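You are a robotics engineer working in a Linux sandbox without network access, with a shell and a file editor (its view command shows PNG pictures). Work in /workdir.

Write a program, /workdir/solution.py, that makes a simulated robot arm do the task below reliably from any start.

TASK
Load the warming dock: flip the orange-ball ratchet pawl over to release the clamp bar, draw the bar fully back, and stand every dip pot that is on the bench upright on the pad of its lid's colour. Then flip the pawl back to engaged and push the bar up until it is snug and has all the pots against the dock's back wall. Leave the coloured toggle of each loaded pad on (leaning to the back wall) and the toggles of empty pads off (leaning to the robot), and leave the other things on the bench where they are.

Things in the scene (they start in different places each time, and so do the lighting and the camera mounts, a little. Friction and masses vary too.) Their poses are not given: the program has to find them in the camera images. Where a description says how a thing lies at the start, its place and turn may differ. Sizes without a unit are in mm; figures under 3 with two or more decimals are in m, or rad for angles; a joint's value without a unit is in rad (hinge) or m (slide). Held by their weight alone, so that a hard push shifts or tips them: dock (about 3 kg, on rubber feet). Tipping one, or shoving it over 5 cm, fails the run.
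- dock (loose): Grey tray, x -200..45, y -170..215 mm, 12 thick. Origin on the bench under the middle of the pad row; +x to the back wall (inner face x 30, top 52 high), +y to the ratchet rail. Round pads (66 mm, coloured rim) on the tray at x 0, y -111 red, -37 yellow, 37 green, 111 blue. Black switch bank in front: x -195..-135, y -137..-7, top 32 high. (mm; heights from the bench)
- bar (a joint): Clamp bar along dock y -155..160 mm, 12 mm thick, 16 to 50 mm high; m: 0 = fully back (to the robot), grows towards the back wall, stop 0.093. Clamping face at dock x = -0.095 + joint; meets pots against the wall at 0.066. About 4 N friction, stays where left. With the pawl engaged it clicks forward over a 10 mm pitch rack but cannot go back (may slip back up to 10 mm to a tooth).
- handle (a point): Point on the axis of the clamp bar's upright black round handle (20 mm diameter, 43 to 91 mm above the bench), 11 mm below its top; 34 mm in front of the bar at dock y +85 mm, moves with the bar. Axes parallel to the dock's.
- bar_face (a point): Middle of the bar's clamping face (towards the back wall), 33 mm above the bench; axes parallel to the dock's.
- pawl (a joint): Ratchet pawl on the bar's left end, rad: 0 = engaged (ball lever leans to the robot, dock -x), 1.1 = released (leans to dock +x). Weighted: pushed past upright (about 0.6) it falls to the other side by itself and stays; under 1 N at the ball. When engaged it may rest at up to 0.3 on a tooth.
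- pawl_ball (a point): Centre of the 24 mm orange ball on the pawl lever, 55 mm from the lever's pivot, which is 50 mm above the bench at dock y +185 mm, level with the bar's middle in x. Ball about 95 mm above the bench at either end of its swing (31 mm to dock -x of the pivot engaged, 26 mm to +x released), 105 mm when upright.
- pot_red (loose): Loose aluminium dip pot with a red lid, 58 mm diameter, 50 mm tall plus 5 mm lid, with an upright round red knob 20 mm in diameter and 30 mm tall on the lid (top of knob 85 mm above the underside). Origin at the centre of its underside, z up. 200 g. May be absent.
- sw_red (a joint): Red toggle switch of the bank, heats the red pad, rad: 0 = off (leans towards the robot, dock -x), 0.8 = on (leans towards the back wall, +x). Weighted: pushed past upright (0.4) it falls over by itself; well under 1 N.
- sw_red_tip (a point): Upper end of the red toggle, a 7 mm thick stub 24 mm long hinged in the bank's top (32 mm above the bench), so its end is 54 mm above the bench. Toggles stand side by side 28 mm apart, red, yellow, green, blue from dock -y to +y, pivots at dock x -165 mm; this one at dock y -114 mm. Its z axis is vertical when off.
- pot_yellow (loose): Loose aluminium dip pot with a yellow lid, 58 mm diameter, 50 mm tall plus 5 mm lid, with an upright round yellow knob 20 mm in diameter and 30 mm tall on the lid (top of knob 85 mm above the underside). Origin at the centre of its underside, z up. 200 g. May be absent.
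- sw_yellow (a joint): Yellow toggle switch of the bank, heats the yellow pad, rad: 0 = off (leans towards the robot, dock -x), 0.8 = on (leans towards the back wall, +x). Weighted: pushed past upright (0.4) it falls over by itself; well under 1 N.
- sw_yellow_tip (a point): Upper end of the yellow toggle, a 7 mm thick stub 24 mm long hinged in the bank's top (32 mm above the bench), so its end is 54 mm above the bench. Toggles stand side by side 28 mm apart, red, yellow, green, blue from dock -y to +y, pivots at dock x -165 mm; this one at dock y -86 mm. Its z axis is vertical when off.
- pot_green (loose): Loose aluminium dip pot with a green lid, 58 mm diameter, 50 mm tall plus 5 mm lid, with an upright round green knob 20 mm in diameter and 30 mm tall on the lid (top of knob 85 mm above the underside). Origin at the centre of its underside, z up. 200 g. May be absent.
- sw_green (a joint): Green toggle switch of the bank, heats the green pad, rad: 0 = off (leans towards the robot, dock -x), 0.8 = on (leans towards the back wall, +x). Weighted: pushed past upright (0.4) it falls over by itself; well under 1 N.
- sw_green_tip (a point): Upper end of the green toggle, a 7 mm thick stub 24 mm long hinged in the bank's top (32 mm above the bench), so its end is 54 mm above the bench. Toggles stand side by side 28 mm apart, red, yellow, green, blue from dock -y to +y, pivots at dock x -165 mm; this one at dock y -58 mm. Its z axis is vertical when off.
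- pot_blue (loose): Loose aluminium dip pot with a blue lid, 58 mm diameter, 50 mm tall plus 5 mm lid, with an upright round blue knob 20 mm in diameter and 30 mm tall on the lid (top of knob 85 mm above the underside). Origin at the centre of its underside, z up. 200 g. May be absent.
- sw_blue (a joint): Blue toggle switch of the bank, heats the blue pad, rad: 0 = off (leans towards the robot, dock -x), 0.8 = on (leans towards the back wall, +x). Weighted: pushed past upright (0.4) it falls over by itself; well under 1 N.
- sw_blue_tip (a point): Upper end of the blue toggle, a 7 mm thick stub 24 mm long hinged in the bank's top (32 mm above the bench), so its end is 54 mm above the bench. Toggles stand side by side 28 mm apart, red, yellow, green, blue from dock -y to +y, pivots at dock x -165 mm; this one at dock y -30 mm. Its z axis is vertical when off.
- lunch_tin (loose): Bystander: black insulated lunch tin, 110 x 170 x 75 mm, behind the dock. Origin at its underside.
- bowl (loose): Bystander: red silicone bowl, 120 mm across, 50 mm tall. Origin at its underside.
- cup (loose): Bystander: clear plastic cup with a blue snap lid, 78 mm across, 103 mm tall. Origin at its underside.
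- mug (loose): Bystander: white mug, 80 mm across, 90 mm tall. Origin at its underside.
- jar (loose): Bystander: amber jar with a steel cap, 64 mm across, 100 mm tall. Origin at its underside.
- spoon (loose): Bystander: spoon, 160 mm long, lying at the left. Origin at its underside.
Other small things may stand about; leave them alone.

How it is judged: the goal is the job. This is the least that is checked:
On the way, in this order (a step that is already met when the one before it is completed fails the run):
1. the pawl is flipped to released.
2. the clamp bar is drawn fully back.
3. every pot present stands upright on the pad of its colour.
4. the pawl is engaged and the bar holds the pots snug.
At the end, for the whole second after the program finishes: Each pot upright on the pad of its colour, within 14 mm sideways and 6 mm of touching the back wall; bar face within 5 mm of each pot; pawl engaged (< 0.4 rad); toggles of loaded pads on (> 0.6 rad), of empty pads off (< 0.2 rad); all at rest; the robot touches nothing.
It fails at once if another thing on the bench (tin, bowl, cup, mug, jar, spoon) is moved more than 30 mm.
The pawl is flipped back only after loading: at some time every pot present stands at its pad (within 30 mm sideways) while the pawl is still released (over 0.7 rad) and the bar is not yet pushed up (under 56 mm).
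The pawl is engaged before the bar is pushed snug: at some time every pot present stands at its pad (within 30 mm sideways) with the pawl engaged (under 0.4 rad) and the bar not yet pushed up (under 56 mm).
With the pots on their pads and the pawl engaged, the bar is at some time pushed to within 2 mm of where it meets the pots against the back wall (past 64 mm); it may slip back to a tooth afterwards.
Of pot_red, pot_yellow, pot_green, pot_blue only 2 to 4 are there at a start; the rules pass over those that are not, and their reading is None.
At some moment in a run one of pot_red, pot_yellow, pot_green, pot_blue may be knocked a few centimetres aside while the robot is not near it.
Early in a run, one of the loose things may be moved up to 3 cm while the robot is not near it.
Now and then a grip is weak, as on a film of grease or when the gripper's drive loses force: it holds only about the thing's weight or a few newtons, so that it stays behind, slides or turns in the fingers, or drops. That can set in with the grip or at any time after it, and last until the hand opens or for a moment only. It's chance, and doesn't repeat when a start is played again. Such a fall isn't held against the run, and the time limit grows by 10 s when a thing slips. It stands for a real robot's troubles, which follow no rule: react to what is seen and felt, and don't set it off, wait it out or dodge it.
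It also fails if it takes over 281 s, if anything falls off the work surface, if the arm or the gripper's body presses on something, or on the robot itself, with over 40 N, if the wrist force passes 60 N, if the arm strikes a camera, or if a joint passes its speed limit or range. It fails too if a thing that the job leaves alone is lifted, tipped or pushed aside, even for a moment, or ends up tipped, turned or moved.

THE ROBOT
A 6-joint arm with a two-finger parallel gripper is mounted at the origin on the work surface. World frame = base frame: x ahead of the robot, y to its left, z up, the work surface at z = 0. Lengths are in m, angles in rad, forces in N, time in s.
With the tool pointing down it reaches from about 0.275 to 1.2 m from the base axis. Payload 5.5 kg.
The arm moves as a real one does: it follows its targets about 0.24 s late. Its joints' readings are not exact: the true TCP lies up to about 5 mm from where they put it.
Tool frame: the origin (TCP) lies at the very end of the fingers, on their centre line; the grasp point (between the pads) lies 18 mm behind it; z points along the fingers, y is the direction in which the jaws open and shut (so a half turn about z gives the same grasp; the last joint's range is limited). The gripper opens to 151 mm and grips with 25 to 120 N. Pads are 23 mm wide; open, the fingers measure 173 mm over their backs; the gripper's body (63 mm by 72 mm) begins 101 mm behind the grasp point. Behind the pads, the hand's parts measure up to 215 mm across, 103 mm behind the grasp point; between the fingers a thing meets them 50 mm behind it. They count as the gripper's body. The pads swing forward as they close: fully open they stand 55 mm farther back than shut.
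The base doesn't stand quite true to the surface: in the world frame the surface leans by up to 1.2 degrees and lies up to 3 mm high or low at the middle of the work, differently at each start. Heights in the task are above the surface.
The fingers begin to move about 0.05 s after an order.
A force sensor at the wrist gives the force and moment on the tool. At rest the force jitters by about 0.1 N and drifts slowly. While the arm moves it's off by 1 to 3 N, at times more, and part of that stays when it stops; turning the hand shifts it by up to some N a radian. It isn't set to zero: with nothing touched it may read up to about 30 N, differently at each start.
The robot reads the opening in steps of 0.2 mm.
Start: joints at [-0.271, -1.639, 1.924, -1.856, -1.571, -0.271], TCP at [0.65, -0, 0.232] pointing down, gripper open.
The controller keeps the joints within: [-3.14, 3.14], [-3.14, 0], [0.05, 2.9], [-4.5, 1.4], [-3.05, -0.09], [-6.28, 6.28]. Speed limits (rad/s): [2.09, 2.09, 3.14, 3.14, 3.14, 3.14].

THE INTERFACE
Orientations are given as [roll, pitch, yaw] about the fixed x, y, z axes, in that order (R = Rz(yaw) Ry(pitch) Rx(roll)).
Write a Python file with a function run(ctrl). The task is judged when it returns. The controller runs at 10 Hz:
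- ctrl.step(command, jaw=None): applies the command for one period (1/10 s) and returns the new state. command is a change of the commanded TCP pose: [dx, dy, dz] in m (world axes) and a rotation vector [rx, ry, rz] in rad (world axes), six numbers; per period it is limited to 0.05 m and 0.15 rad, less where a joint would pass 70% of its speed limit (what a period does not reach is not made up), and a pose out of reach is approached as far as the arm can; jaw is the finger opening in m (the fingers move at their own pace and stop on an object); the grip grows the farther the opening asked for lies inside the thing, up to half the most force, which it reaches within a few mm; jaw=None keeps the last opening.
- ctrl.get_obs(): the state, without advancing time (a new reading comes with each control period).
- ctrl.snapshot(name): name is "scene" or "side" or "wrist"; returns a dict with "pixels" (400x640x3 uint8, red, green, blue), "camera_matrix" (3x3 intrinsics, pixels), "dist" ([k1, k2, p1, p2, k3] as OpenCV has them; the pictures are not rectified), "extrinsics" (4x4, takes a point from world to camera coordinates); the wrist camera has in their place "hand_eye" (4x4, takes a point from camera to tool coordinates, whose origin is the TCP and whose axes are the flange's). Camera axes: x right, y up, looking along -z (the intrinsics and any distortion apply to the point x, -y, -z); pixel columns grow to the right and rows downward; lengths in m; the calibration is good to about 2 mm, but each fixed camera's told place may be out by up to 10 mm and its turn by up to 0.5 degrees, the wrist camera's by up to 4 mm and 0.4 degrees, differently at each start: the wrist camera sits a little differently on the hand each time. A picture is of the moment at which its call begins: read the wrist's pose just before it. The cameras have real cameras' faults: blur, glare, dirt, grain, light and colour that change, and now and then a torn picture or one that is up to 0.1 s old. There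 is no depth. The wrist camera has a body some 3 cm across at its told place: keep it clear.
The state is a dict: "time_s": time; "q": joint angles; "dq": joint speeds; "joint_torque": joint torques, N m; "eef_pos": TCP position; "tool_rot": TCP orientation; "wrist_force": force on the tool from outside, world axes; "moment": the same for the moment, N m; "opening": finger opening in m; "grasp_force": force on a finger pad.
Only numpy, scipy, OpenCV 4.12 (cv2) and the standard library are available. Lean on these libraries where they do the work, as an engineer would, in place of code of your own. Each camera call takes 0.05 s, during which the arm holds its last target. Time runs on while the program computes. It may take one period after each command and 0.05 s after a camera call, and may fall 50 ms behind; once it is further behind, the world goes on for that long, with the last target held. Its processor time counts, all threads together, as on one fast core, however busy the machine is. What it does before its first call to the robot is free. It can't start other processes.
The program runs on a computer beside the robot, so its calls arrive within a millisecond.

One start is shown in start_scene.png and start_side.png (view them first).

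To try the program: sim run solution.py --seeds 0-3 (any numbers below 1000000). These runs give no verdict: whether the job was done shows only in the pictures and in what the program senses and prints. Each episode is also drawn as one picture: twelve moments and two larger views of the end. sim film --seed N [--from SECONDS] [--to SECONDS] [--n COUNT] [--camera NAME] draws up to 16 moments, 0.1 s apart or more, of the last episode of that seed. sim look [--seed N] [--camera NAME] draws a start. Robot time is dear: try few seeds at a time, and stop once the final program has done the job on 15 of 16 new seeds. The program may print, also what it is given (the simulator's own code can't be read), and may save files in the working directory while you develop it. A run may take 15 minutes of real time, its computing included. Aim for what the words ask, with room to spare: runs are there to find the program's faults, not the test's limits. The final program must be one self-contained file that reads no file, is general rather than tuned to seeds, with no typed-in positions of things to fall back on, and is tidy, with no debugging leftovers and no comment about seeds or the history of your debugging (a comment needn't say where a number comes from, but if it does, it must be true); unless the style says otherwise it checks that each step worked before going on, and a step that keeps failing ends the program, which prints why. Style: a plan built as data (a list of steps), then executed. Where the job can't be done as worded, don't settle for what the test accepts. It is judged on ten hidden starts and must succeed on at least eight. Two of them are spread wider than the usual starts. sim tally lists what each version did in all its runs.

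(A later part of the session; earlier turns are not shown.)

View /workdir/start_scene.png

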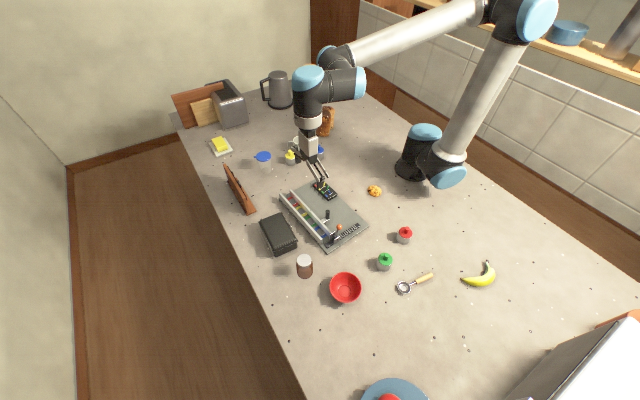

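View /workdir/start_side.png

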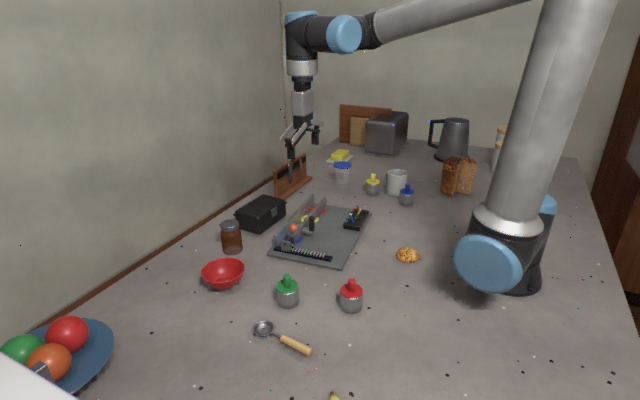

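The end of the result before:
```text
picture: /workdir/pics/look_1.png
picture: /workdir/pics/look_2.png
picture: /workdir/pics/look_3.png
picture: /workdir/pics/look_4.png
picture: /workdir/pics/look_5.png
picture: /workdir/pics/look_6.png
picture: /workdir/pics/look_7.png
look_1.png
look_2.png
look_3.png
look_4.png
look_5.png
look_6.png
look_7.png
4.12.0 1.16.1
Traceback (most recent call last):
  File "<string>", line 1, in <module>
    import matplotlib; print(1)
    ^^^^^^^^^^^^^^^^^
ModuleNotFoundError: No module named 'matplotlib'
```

```bash
cd /workdir; python3 -c "
import cv2,numpy as np
I=[cv2.imread(f'pics/look_{i}.png') for i in range(1,7)]
print(I[0].shape)
cv2.imwrite('m.png',np.vstack([np.hstack(I[i:i+2]) for i in (0,2,4)]))"
```

View /workdir/m.png

View /workdir/pics/look_7.png

```text
(400, 640, 3)
```

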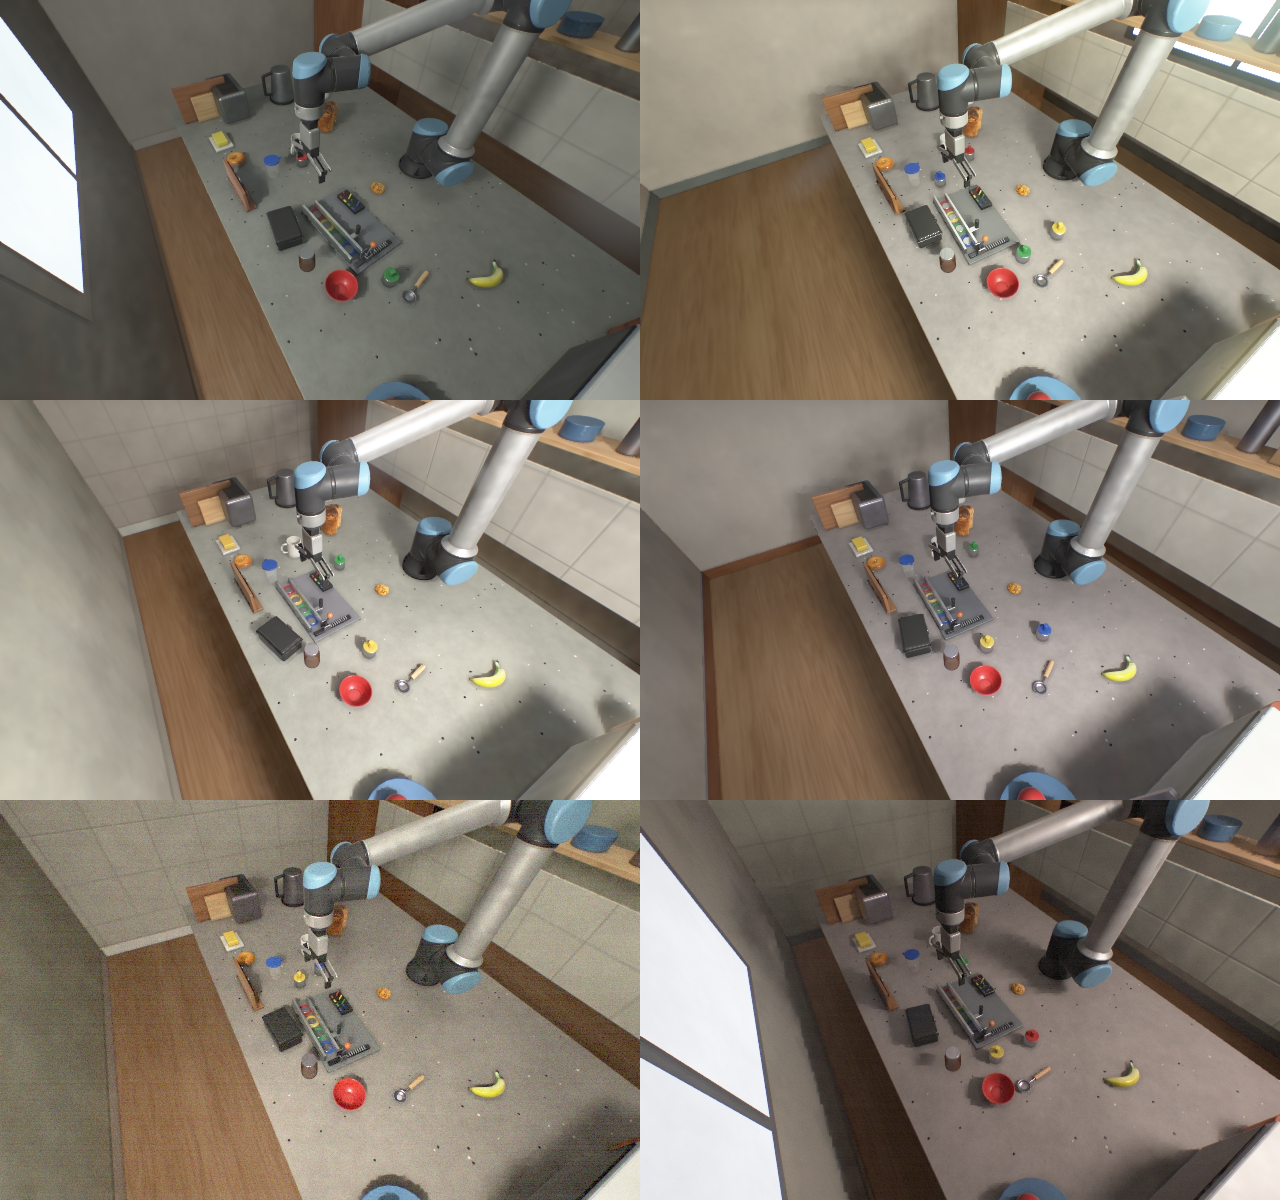

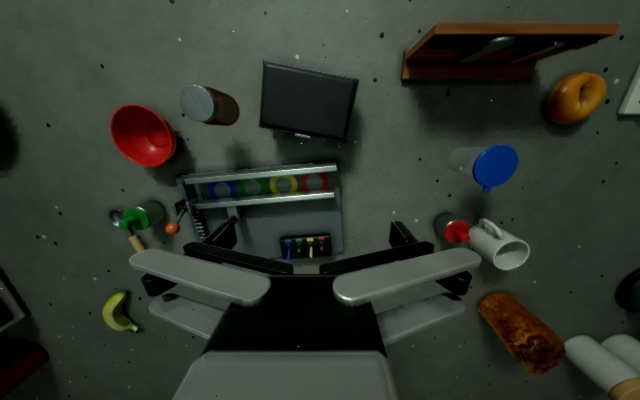

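```bash
cd /workdir; mkdir -p data; cat > e1.py <<'E'
import numpy as np, pickle, time, cv2
from scipy.spatial.transform import Rotation as Ro
def run(ctrl):
    np.set_printoptions(precision=4,suppress=True,linewidth=150)
    o=ctrl.get_obs(); print(o)
    L=[]
    for n in ('scene','side','wrist'):
        s=ctrl.snapshot(n); print(n,{k:np.array(v) for k,v in s.items() if k!='pixels'}); L.append((n,o,s))
    cmd=np.array(o['eef_pos'])
    def go(p,jaw=None,pr=False):
        nonlocal cmd
        p=np.array(p)
        while np.linalg.norm(p-cmd)>1e-6:
            d=p-cmd; d*=min(1,0.025/np.linalg.norm(d)); cmd=cmd+d
            o=ctrl.step([*d,0,0,0],jaw)
            if pr: print(o['time_s'],cmd,np.array(o['eef_pos']),np.array(o['wrist_force']),o['opening'])
        for i in range(10):
            o=ctrl.step([0]*6,jaw)
            if pr: print(o['time_s'],cmd,np.array(o['eef_pos']),np.array(o['wrist_force']),o['opening'],o['grasp_force'])
        o=ctrl.get_obs(); L.append(('wrist',o,ctrl.snapshot('wrist')))
    go([.6,0,.3],0.0,True)
    go([.55,.25,.25],0.0,True)
    go([.55,-.25,.25],0.06)
    go([.55,-.1,.15],0.06)
    go([.55,.1,.15],0.04)
    go([.62,.1,.15],0.0)
    go([.45,0,.15],0.15)
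    pickle.dump(L,open(f'data/e1_{int(time.time())}.pkl','wb'))
E
time sim run e1.py --seeds 1; ls data
```

```text
seed 1: ran (15.0 s)
  peaks (forces smoothed over 0.04 s; joint_speed as a share of its limit): {'wrist_N': 1.7, 'joint_speed': 0.22}
  printed:
    {'time_s': 0.0, 'q': array([-0.271 , -1.6387,  1.9242, -1.8563, -1.5708, -0.271 ]), 'dq': array([-0.0002,  0.0001, -0.0004,  0.0001,  0.0008,  0.0006]), 'joint_torque': array([ -0.3071, -38.5772, -47.4775,  -4.5812,   0.0204,   0.0095]), 'eef_pos': array([ 0.65 , -0.   ,  0.232]), 'tool_rot': array([ 3.1416, -0.    , -0.    ]), 'wrist_force': array([ 1.0265, -6.6693, -3.009 ]), 'moment': array([-0.0099,  0.0495, -0.0979]), 'grasp_force': 0.0, 'opening': 0.15085199999999999}
    scene {'camera_matrix': array([[280.5926,   0.    , 319.5   ],
           [  0.    , 280.5926, 199.5   ],
           [  0.    ,   0.    ,   1.    ]]), 'dist': array([ 0.003 , -0.0001,  0.    ,  0.    ,  0.    ]), 'extrinsics': array([[-0.8554,  0.5177,  0.0191,  0.5146],
           [-0.3809, -0.6535,  0.6541,  0.1807],
           [ 0.3511,  0.5522,  0.7562, -1.4872],
           [ 0.    ,  0.    ,  0.    ,  1.    ]])}
    side {'camera_matrix': array([[385.9278,   0.    , 319.6722],
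           [  0.    , 385.7611, 204.1333],
           [  0.    ,   0.    ,   1.    ]]), 'dist': array([-0.0074, -0.0532, -0.0006,  0.    ,  0.0362]), 'extrinsics': array([[-0.9065, -0.4222, -0.0028,  0.5424],
           [ 0.1805, -0.3936,  0.9014, -0.1919],
           [-0.3817,  0.8166,  0.433 , -1.1148],
           [ 0.    ,  0.    ,  0.    ,  1.    ]])}
    wrist {'camera_matrix': array([[193.4133,   0.    , 324.1267],
           [  0.    , 194.    , 198.7067],
           [  0.    ,   0.    ,   1.    ]]), 'dist': array([0., 0., 0., 0., 0.]), 'hand_eye': array([[-0.0008,  0.9392,  0.3433,  0.0941],
           [ 1.    ,  0.0007,  0.0002,  0.0098],
           [-0.    ,  0.3433, -0.9392, -0.2228],
           [ 0.    ,  0.    ,  0.    ,  1.    ]])}
    0.25 [ 0.6352 -0.      0.2521] [ 0.6494 -0.      0.2325] [ 2.1726 -6.5457 -4.7776] 0.14632799999999999
    0.35 [ 0.6204 -0.      0.2723] [ 0.6446 -0.      0.2387] [ 1.7761 -6.4912 -3.9958] 0.134316
    0.45 [ 0.6056 -0.      0.2924] [ 0.6354 -0.0001  0.2517] [ 1.2098 -6.5062 -3.4841] 0.118716
    0.55 [0.6 0.  0.3] [ 0.6239 -0.0003  0.2682] [ 1.1112 -5.6104 -1.8408] 0.099996
    0.65 [0.6 0.  0.3] [ 0.6137 -0.0003  0.2827] [ 0.4704 -6.391  -2.805 ] 0.080496 0.0
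    0.75 [0.6 0.  0.3] [ 0.607  -0.0002  0.2917] [ 0.5942 -6.0952 -3.3227] 0.064428 0.0
    0.85 [0.6 0.  0.3] [ 0.6034 -0.0001  0.2962] [ 0.6184 -6.6855 -2.6795] 0.048516 0.0
    0.95 [0.6 0.  0.3] [ 0.6016 -0.0001  0.2983] [ 0.9502 -6.401  -2.9262] 0.032448 0.0
    1.05 [0.6 0.  0.3] [ 0.6007 -0.      0.2992] [ 0.9149 -6.6822 -2.7929] 0.016536 0.0
    1.15 [0.6 0.  0.3] [ 0.6003 -0.      0.2997] [ 1.006  -6.5406 -3.0731] 0.001092 0.0
    1.25 [0.6 0.  0.3] [ 0.6002 -0.      0.2999] [ 1.1984 -6.6826 -2.7712] 0.0 0.0
    1.35 [0.6 0.  0.3] [ 0.6001 -0.      0.2999] [ 1.1592 -6.6634 -2.8406] 0.0 0.0
    1.45 [0.6 0.  0.3] [ 0.6 -0.   0.3] [ 1.2154 -6.4754 -2.9796] -0.0 0.0
    1.55 [0.6 0.  0.3] [ 0.6 -0.   0.3] [ 1.314  -6.6442 -2.7369] 0.0 0.0
    1.7 [0.5952 0.0241 0.2952] [0.5999 0.0008 0.2999] [ 1.2259 -8.3114 -2.6619] 0.0
    1.8 [0.5904 0.0481 0.2904] [0.5985 0.0085 0.2983] [ 0.8541 -7.6033 -2.0136] 0.0
    1.9 [0.5856 0.0722 0.2856] [0.5957 0.0238 0.2953] [ 1.6687 -7.1904 -2.2068] 0.0
    2.0 [0.5808 0.0962 0.2808] [0.592  0.0437 0.2913] [ 1.2311 -6.864  -3.2782] 0.0
    2.1 [0.5759 0.1203 0.2759] [0.5878 0.0658 0.2869] [ 1.1596 -6.5698 -2.9286] 0.0
    2.2 [0.5711 0.1443 0.2711] [0.5833 0.0889 0.2823] [ 1.8325 -6.038  -3.8339] 0.0
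    2.3 [0.5663 0.1684 0.2663] [0.5786 0.1126 0.2776] [ 2.0308 -6.2421 -2.8374] 0.0
    2.4 [0.5615 0.1925 0.2615] [0.5739 0.1364 0.2728] [ 1.2979 -7.1999 -2.03  ] 0.0
    2.5 [0.5567 0.2165 0.2567] [0.5691 0.1604 0.268 ] [ 1.5938 -6.0824 -2.9254] 0.0
    2.6 [0.5519 0.2406 0.2519] [0.5643 0.1843 0.2632] [ 0.6856 -6.0713 -2.7495] 0.0
    2.7 [0.55 0.25 0.25] [0.5596 0.2079 0.2585] [ 0.982  -6.2709 -2.4962] -0.0
    2.8 [0.55 0.25 0.25] [0.5554 0.2269 0.2546] [ 0.641  -5.2556 -2.5412] -0.0 0.0
    2.9 [0.55 0.25 0.25] [0.5527 0.2386 0.2523] [ 0.4797 -5.3232 -3.2405] -0.0 0.0
    3.0 [0.55 0.25 0.25] [0.5513 0.2446 0.251 ] [ 0.4504 -6.1475 -3.0638] -0.0 0.0
    3.1 [0.55 0.25 0.25] [0.5506 0.2475 0.2505] [ 0.8028 -6.2334 -2.964 ] -0.0 0.0
    3.2 [0.55 0.25 0.25] [0.5503 0.2489 0.2502] [ 1.3533 -6.2975 -3.1471] 0.0 0.0
    3.3 [0.55 0.25 0.25] [0.5501 0.2495 0.2501] [ 0.8562 -6.7418 -2.934 ] 0.0 0.0
    3.4 [0.55 0.25 0.25] [0.5501 0.2498 0.25  ] [ 1.0912 -6.5155 -2.732 ] 0.0 0.0
    3.5 [0.55 0.25 0.25] [0.55   0.2499 0.25  ] [ 1.1083 -6.3425 -3.0666] 0.0 0.0
    3.6 [0.55 0.25 0.25] [0.55 0.25 0.25] [ 1.1507 -6.446  -3.2188] 0.0 0.0
    3.7 [0.55 0.25 0.25] [0.55 0.25 0.25] [ 1.1181 -6.5729 -2.9965] 0.0 0.0
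seed 1 drawn, picture: /workdir/pics/film_1_1.png
1 run
e1_1799214743.pkl

real	0m31.747s
user	0m0.041s
sys	0m0.015s
```

```bash
cd /workdir; python3 -c "
import cv2,numpy as np,pickle,glob
L=pickle.load(open(glob.glob('data/e1*')[0],'rb'))
I=[s['pixels'][:,:,::-1] for n,o,s in L if n=='wrist']
cv2.imwrite('m.png',np.vstack([np.hstack(I[i:i+2]) for i in (0,2,4,6)]))
g=lambda i:cv2.resize(((I[i]/255.)**.6*255).astype('uint8'),None,fx=2,fy=2,interpolation=cv2.INTER_CUBIC)
cv2.imwrite('m2.png',np.vstack([g(4),g(5)]))"
```

View /workdir/m.png

View /workdir/m2.png

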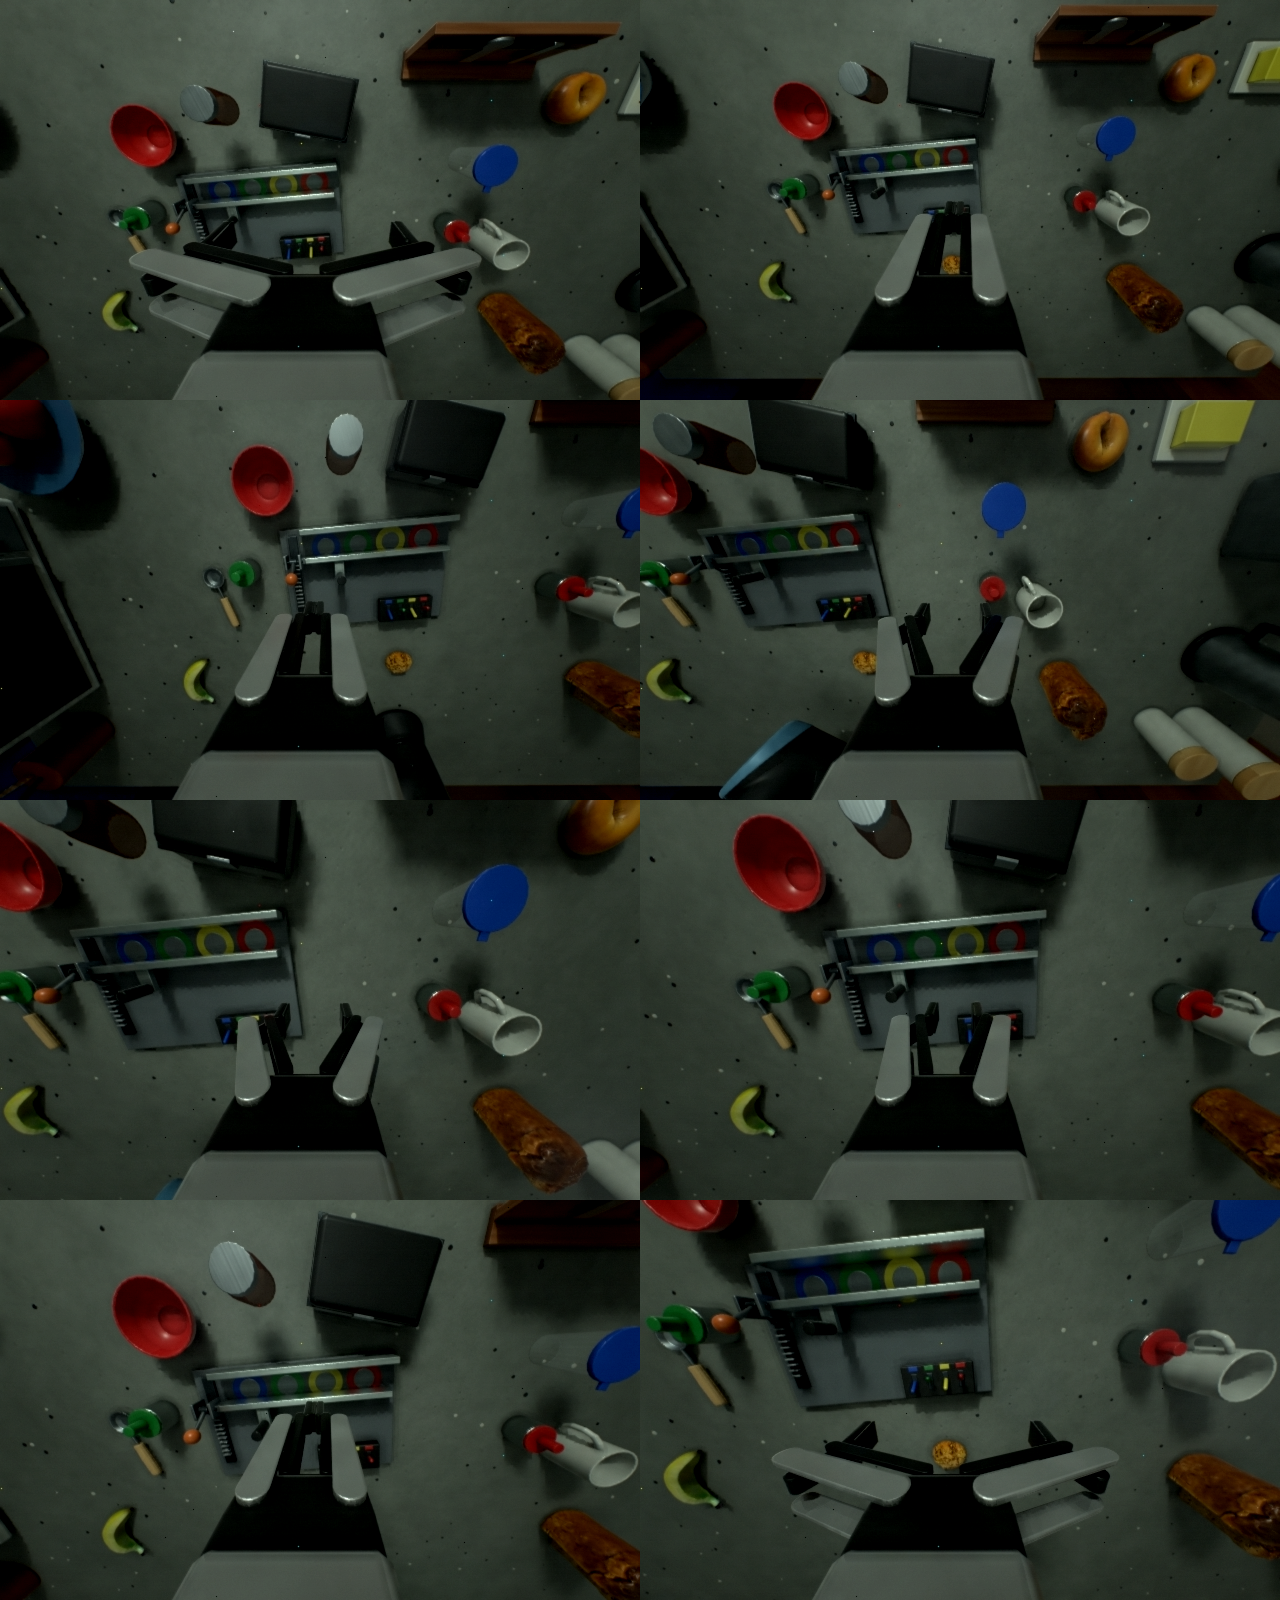

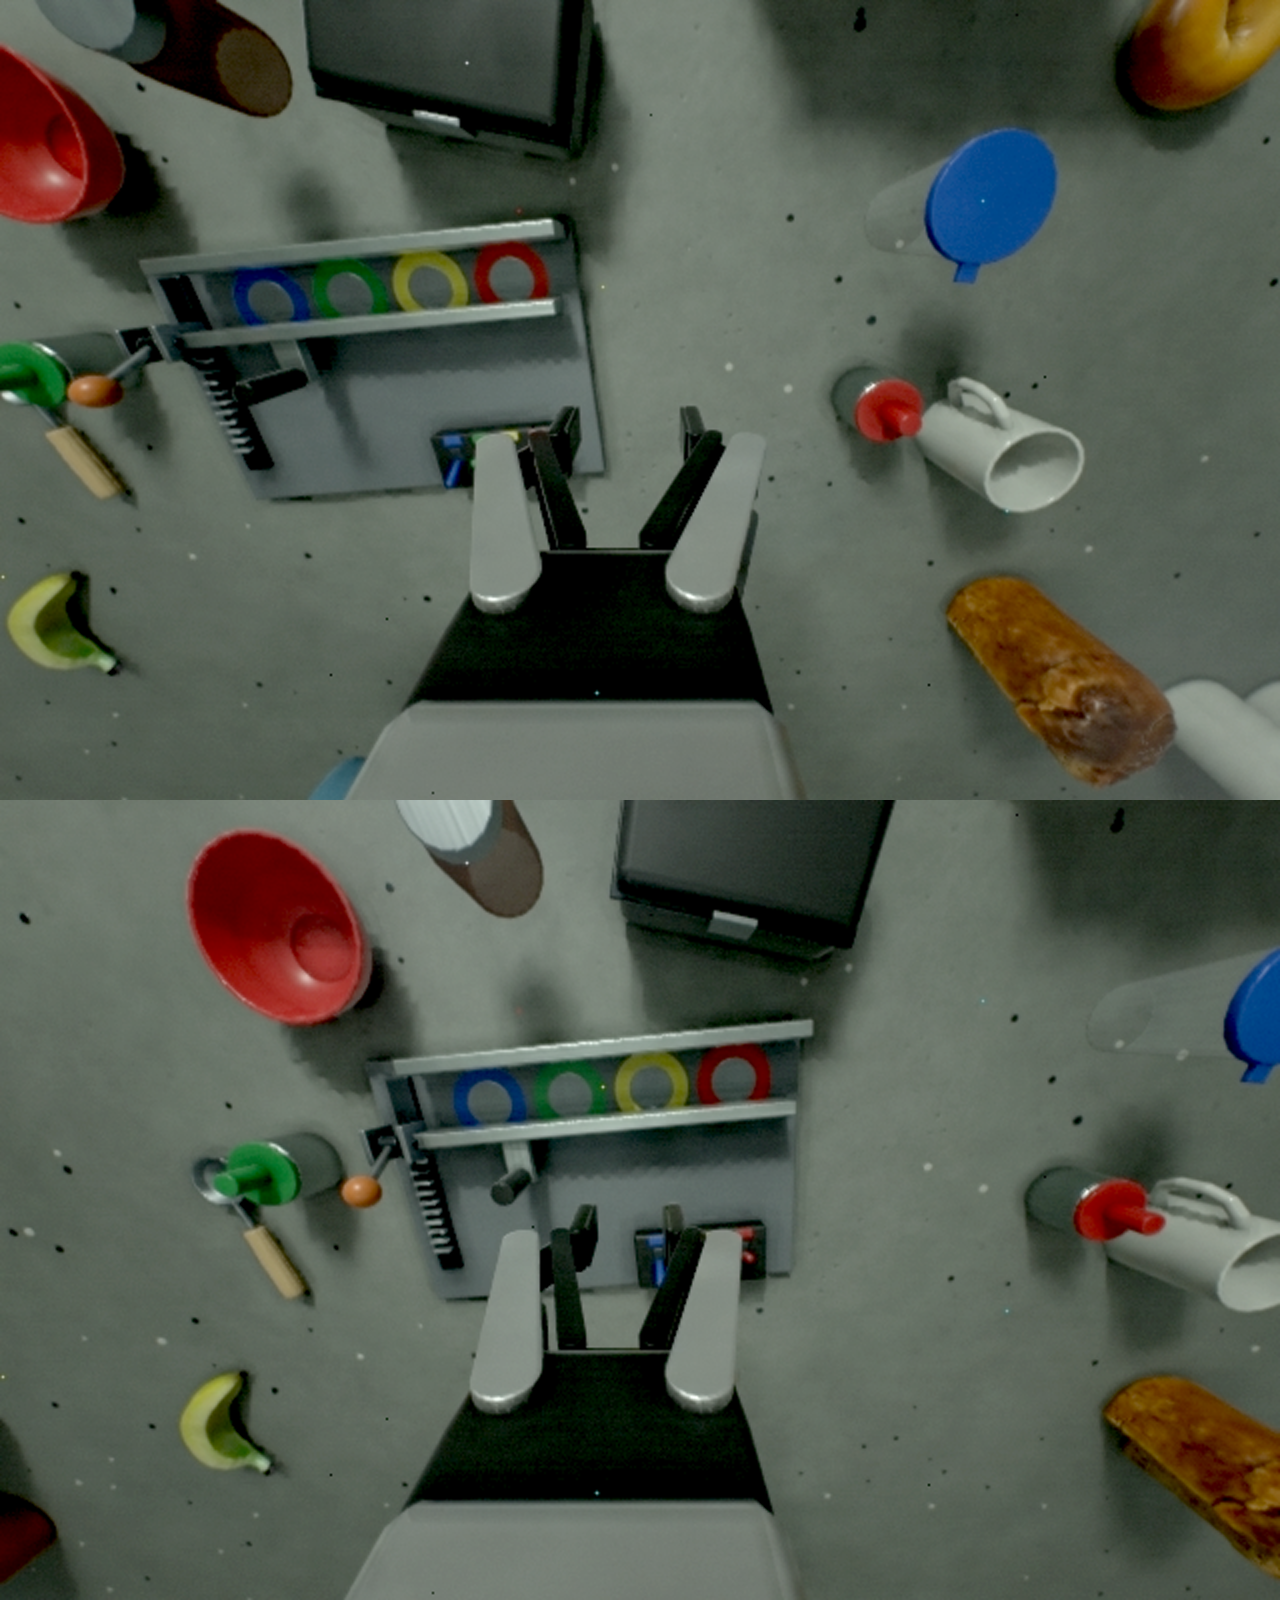

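```bash
cd /workdir; for s in $(seq 2 19); do sim look --seed $s --camera wrist >/dev/null; done; python3 -c "
import cv2,numpy as np
I=[cv2.imread(f'pics/look_{i}.png')[40:330,40:600] for i in range(8,26)]
cv2.imwrite('m.png',np.vstack([np.hstack(I[i:i+3]) for i in range(0,18,3)]))"
```

View /workdir/m.png

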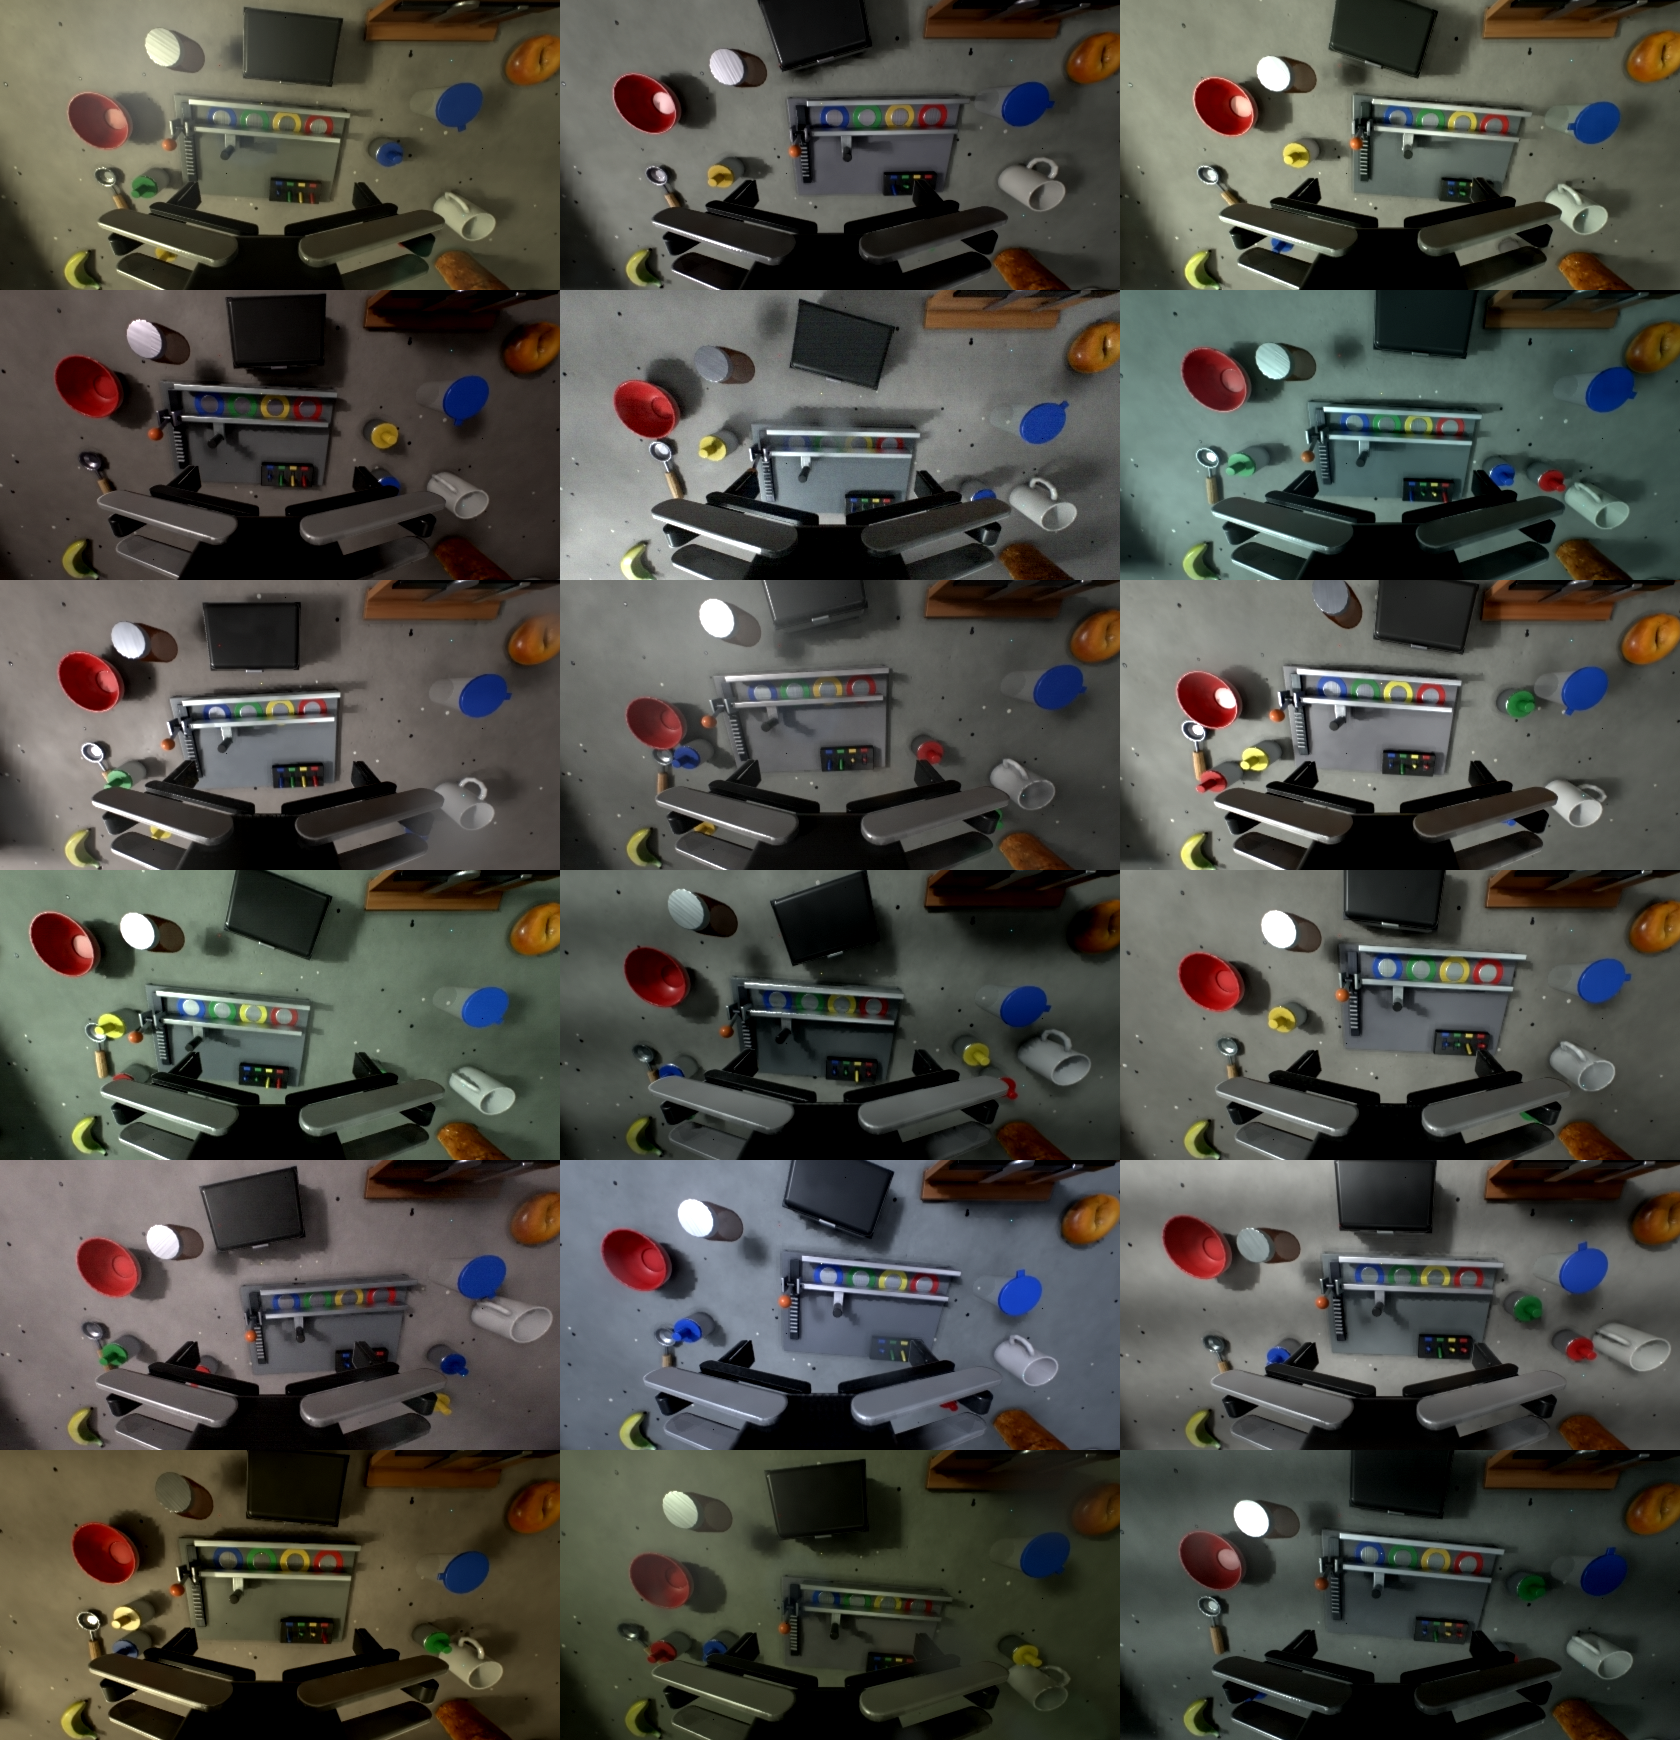

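```bash
cd /workdir; cat > e2.py <<'E'
import numpy as np, pickle, time, cv2
def run(ctrl):
    o=ctrl.get_obs(); key=int(abs(o['wrist_force'][0])*1e4); print(key)
    L=[]
    cmd=np.array([*o['eef_pos'],0])
    def go(x,y,z,yaw,jaw=None):
        nonlocal cmd
        p=np.array([x-.094*np.cos(yaw),y-.094*np.sin(yaw),z,yaw])
        d=p-cmd; n=int(max(np.linalg.norm(d[:3])/.035,abs(d[3])/.14))+1; d/=n; cmd=p
        for i in range(n): ctrl.step([*d[:3],0,0,d[3]],jaw)
        for i in range(9): ctrl.step([0]*6,jaw)
        o=ctrl.get_obs(); S=[]
        for i in range(3): S.append(ctrl.snapshot('wrist'))
        L.append((o,S,ctrl.snapshot('side')))
    go(.56,0,.25,0); go(.52,.3,.16,0); go(.6,0,.1,1.57); go(.56,0,.1,0); go(.6,0,.1,-1.57); go(.52,-.3,.16,0)
    pickle.dump(L,open(f'data/e2_{key}.pkl','wb'))
E
time sim run e2.py --seeds 2,6,7,14,17,18 | grep -v peaks; ls data
```

```text
seed 2: ran (14.5 s)
  printed:
    2728
seed 6: ran (14.5 s)
  printed:
    36200
seed 7: ran (14.5 s)
  printed:
    19534
seed 14: ran (14.5 s)
  printed:
    45062
seed 17: ran (14.5 s)
  printed:
    91148
seed 18: ran (14.5 s)
  printed:
    38860
seed 2 drawn, picture: /workdir/pics/film_7_2.png
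seed 6 drawn, picture: /workdir/pics/film_7_6.png
seed 7 drawn, picture: /workdir/pics/film_7_7.png
seed 14 drawn, picture: /workdir/pics/film_7_14.png
seed 17 drawn, picture: /workdir/pics/film_7_17.png
seed 18 drawn, picture: /workdir/pics/film_7_18.png
6 run
e1_1799214743.pkl
e2_19534.pkl
e2_2728.pkl
e2_36200.pkl
e2_38860.pkl
e2_45062.pkl
e2_91148.pkl

real	1m10.803s
user	0m0.048s
sys	0m0.018s
```

```bash
cd /workdir; python3 -c "
import cv2,numpy as np,pickle,glob
R=[]
for k in (2728,36200,19534,45062,91148,38860):
  L=pickle.load(open(f'data/e2_{k}.pkl','rb')); r=[]
  for i in (1,2,3):
    im=np.median([s['pixels'] for s in L[i][1]],0)[:300,40:600]
    im=im/np.median(im.reshape(-1,3),0)*95
    r.append(np.clip(im,0,255)[:,:,::-1])
  R.append(np.hstack(r)); print(L[0][1][0]['hand_eye'][:3,3],L[0][1][0]['camera_matrix'].ravel(),L[0][1][0]['dist'])
cv2.imwrite('m.png',np.vstack(R).astype('uint8'))"
```

View /workdir/m.png

```text
[ 0.09412229  0.00977165 -0.22283868] [193.41333333   0.         324.12666667   0.         194.
 198.70666667   0.           0.           1.        ] [0. 0. 0. 0. 0.]
[ 0.09411993  0.00977703 -0.22284491] [193.41333333   0.         324.12666667   0.         194.
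 198.70666667   0.           0.           1.        ] [0. 0. 0. 0. 0.]
[ 0.09411857  0.00977794 -0.2228439 ] [193.41333333   0.         324.12666667   0.         194.
 198.70666667   0.           0.           1.        ] [0. 0. 0. 0. 0.]
[ 0.09412054  0.00977531 -0.22284259] [193.41333333   0.         324.12666667   0.         194.
 198.70666667   0.           0.           1.        ] [0. 0. 0. 0. 0.]
[ 0.09412318  0.00977075 -0.22283873] [193.41333333   0.         324.12666667   0.         194.
 198.70666667   0.           0.           1.        ] [0. 0. 0. 0. 0.]
[ 0.0941231   0.009772   -0.22284116] [193.41333333   0.         324.12666667   0.         194.
 198.70666667   0.           0.           1.        ] [0. 0. 0. 0. 0.]
```

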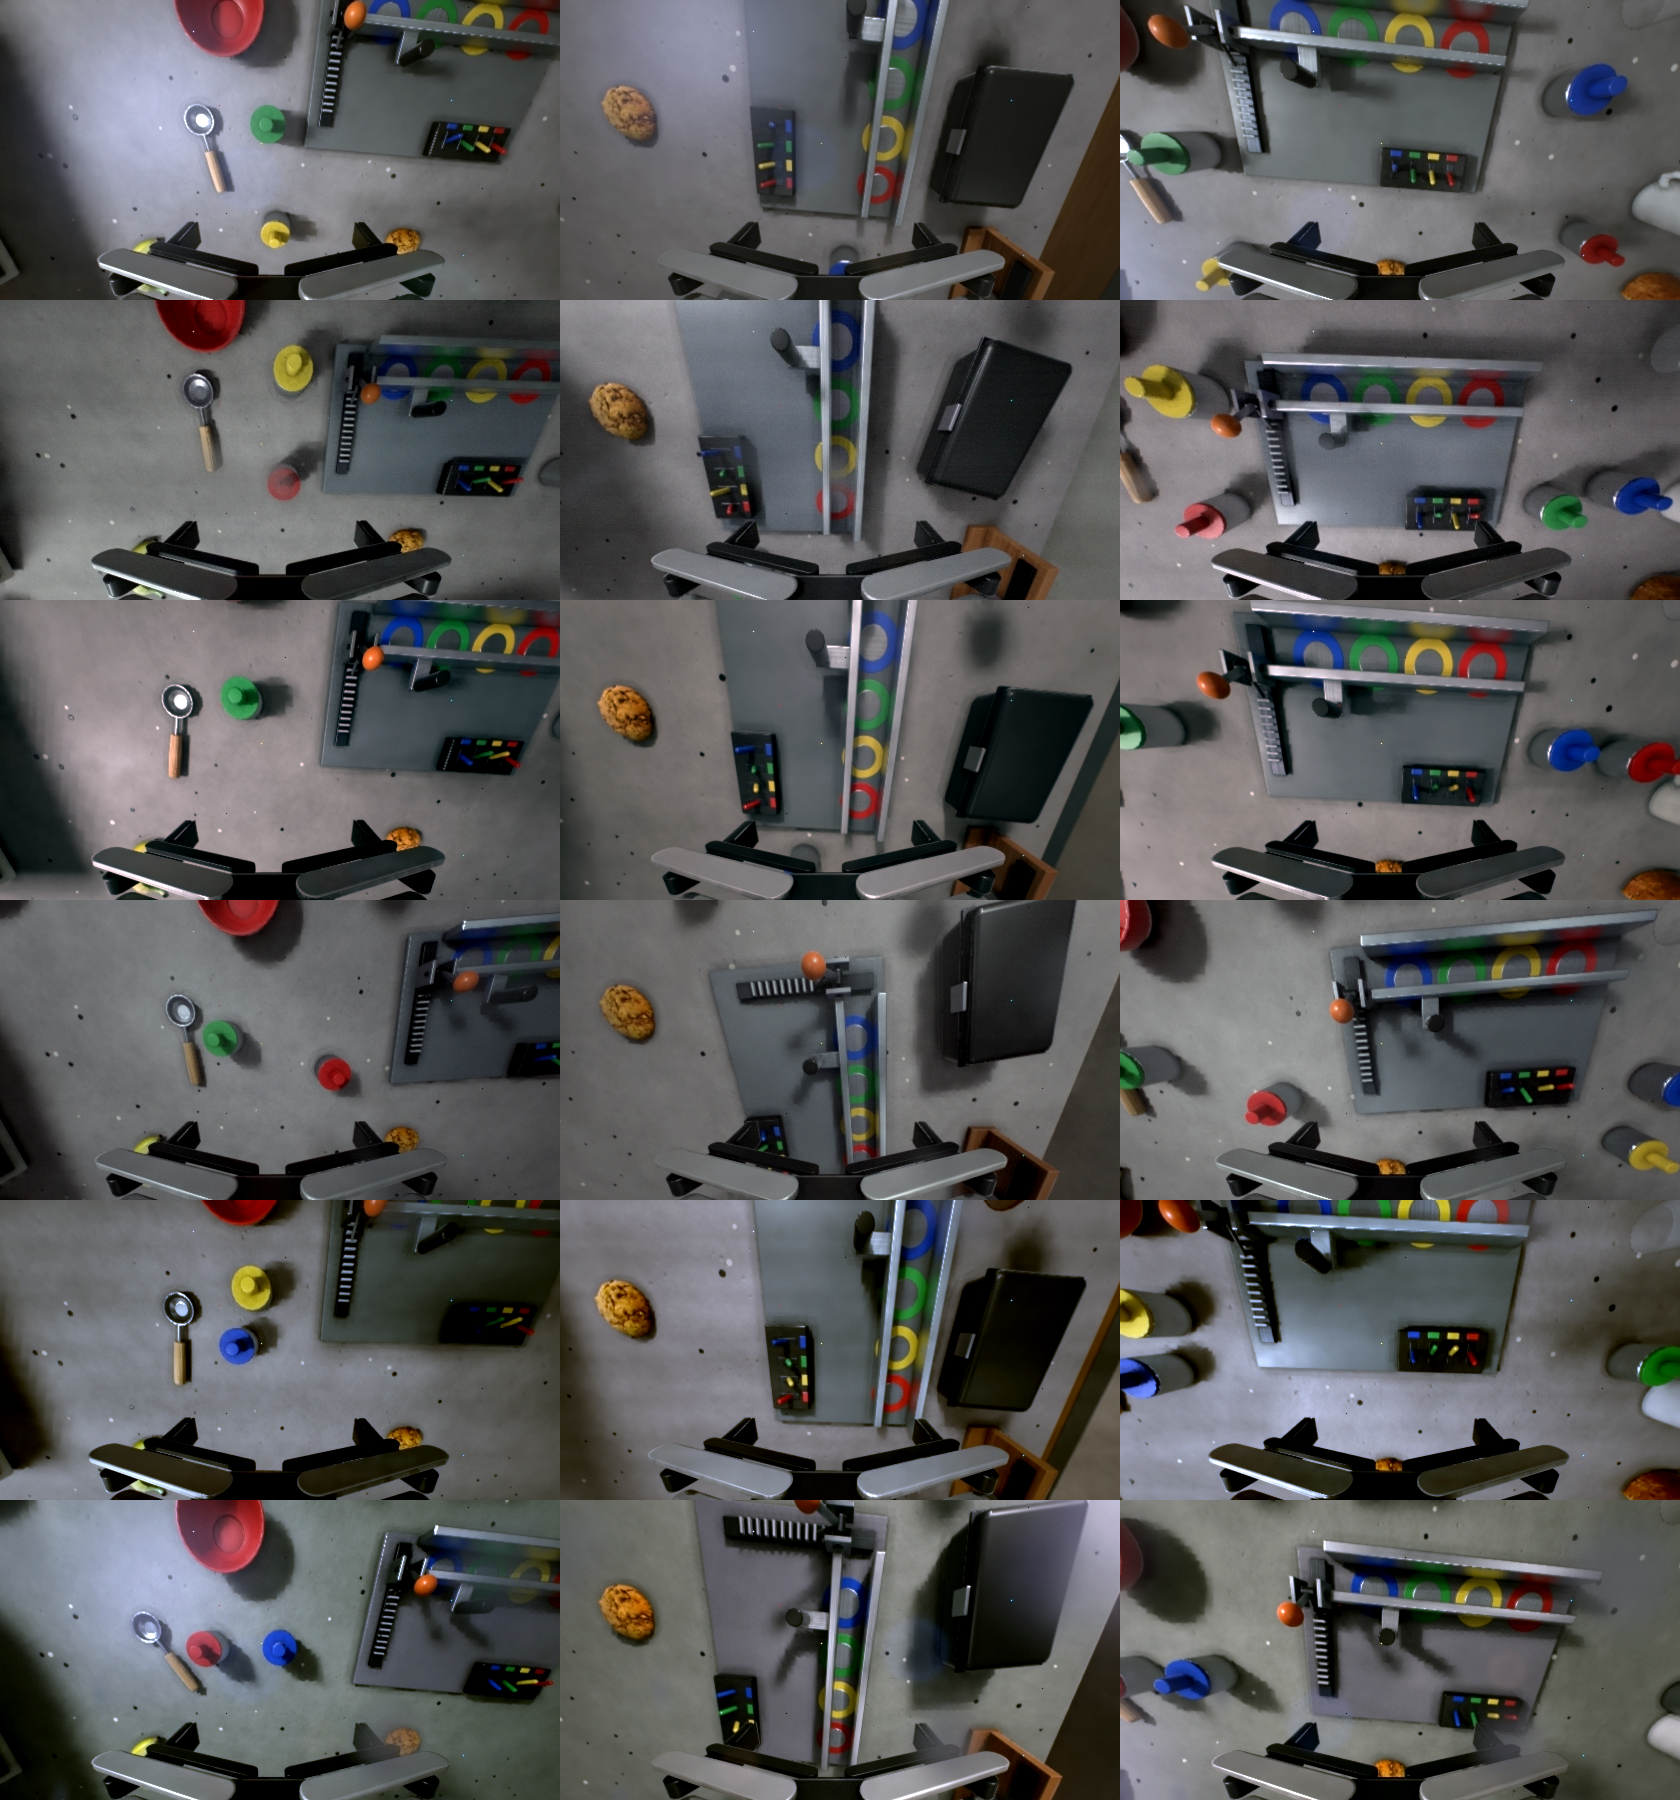

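```bash
cd /workdir; cat > e3.py <<'E'
import numpy as np, pickle, time, cv2
def run(ctrl):
    o=ctrl.get_obs(); L=[]
    cmd=np.array([*o['eef_pos'],0])
    C=np.linalg.inv(ctrl.snapshot('side')['extrinsics'])[:3,3]
    def go(x,y,z,yaw,jaw=None):
        nonlocal cmd
        p=np.array([x,y,z,yaw])
        d=p-cmd; n=int(max(np.linalg.norm(d[:3])/.035,abs(d[3])/.14))+1; d/=n; cmd=p
        for i in range(n): ctrl.step([*d[:3],0,0,d[3]],jaw)
        for i in range(9): ctrl.step([0]*6,jaw)
        L.append((ctrl.get_obs(),ctrl.snapshot('side'),ctrl.snapshot('wrist')))
    x,y=C[:2]+.33*np.array([.42,-.9]); a=np.arctan2(.9,-.42); z=C[2]-.06
    go(.6,.2,z,0,0)
    for j in (0,.02,.036,.08): go(x,y,z,a,j)
    go(x,y,z,a-1.57,0)
    pickle.dump(L,open('data/e3.pkl','wb'))
E
sim run e3.py --seeds 3 | head -3
python3 -c "
import cv2,numpy as np,pickle
from scipy.spatial.transform import Rotation as Ro
L=pickle.load(open('data/e3.pkl','rb'))[1:]; R=[]
for i,(o,s,w) in enumerate(L):
  a,b=np.meshgrid(np.arange(-.09,.09,.0005),np.arange(-.26,.03,.0005))
  P=np.stack([a*(i==4),a*(i<4),b],-1)@Ro.from_euler('xyz',o['tool_rot']).as_matrix().T+o['eef_pos']
  E=s['extrinsics'];c=(P@E[:3,:3].T+E[:3,3])*[1,-1,-1]
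  uv=cv2.projectPoints(c.reshape(-1,3),np.zeros(3),np.zeros(3),s['camera_matrix'],s['dist'])[0].reshape(*a.shape,2).astype('f4')
  im=cv2.remap(s['pixels'],uv,None,cv2.INTER_CUBIC)[:,:,::-1]; im=((im/255.)**.6*255).astype('uint8').copy()
  for y in range(0,580,40):
    for x in range(20,360,40): cv2.circle(im,(x,y),1+2*(y==520 and x==180),(0,0,255),-1)
  R.append(im)
cv2.imwrite('m.png',np.hstack(R))"
```

View /workdir/m.png

```text
seed 3: ran (12.15 s)
  peaks (forces smoothed over 0.04 s; joint_speed as a share of its limit): {'wrist_N': 2.27, 'joint_speed': 0.41}
seed 3 drawn, picture: /workdir/pics/film_8_3.png
```

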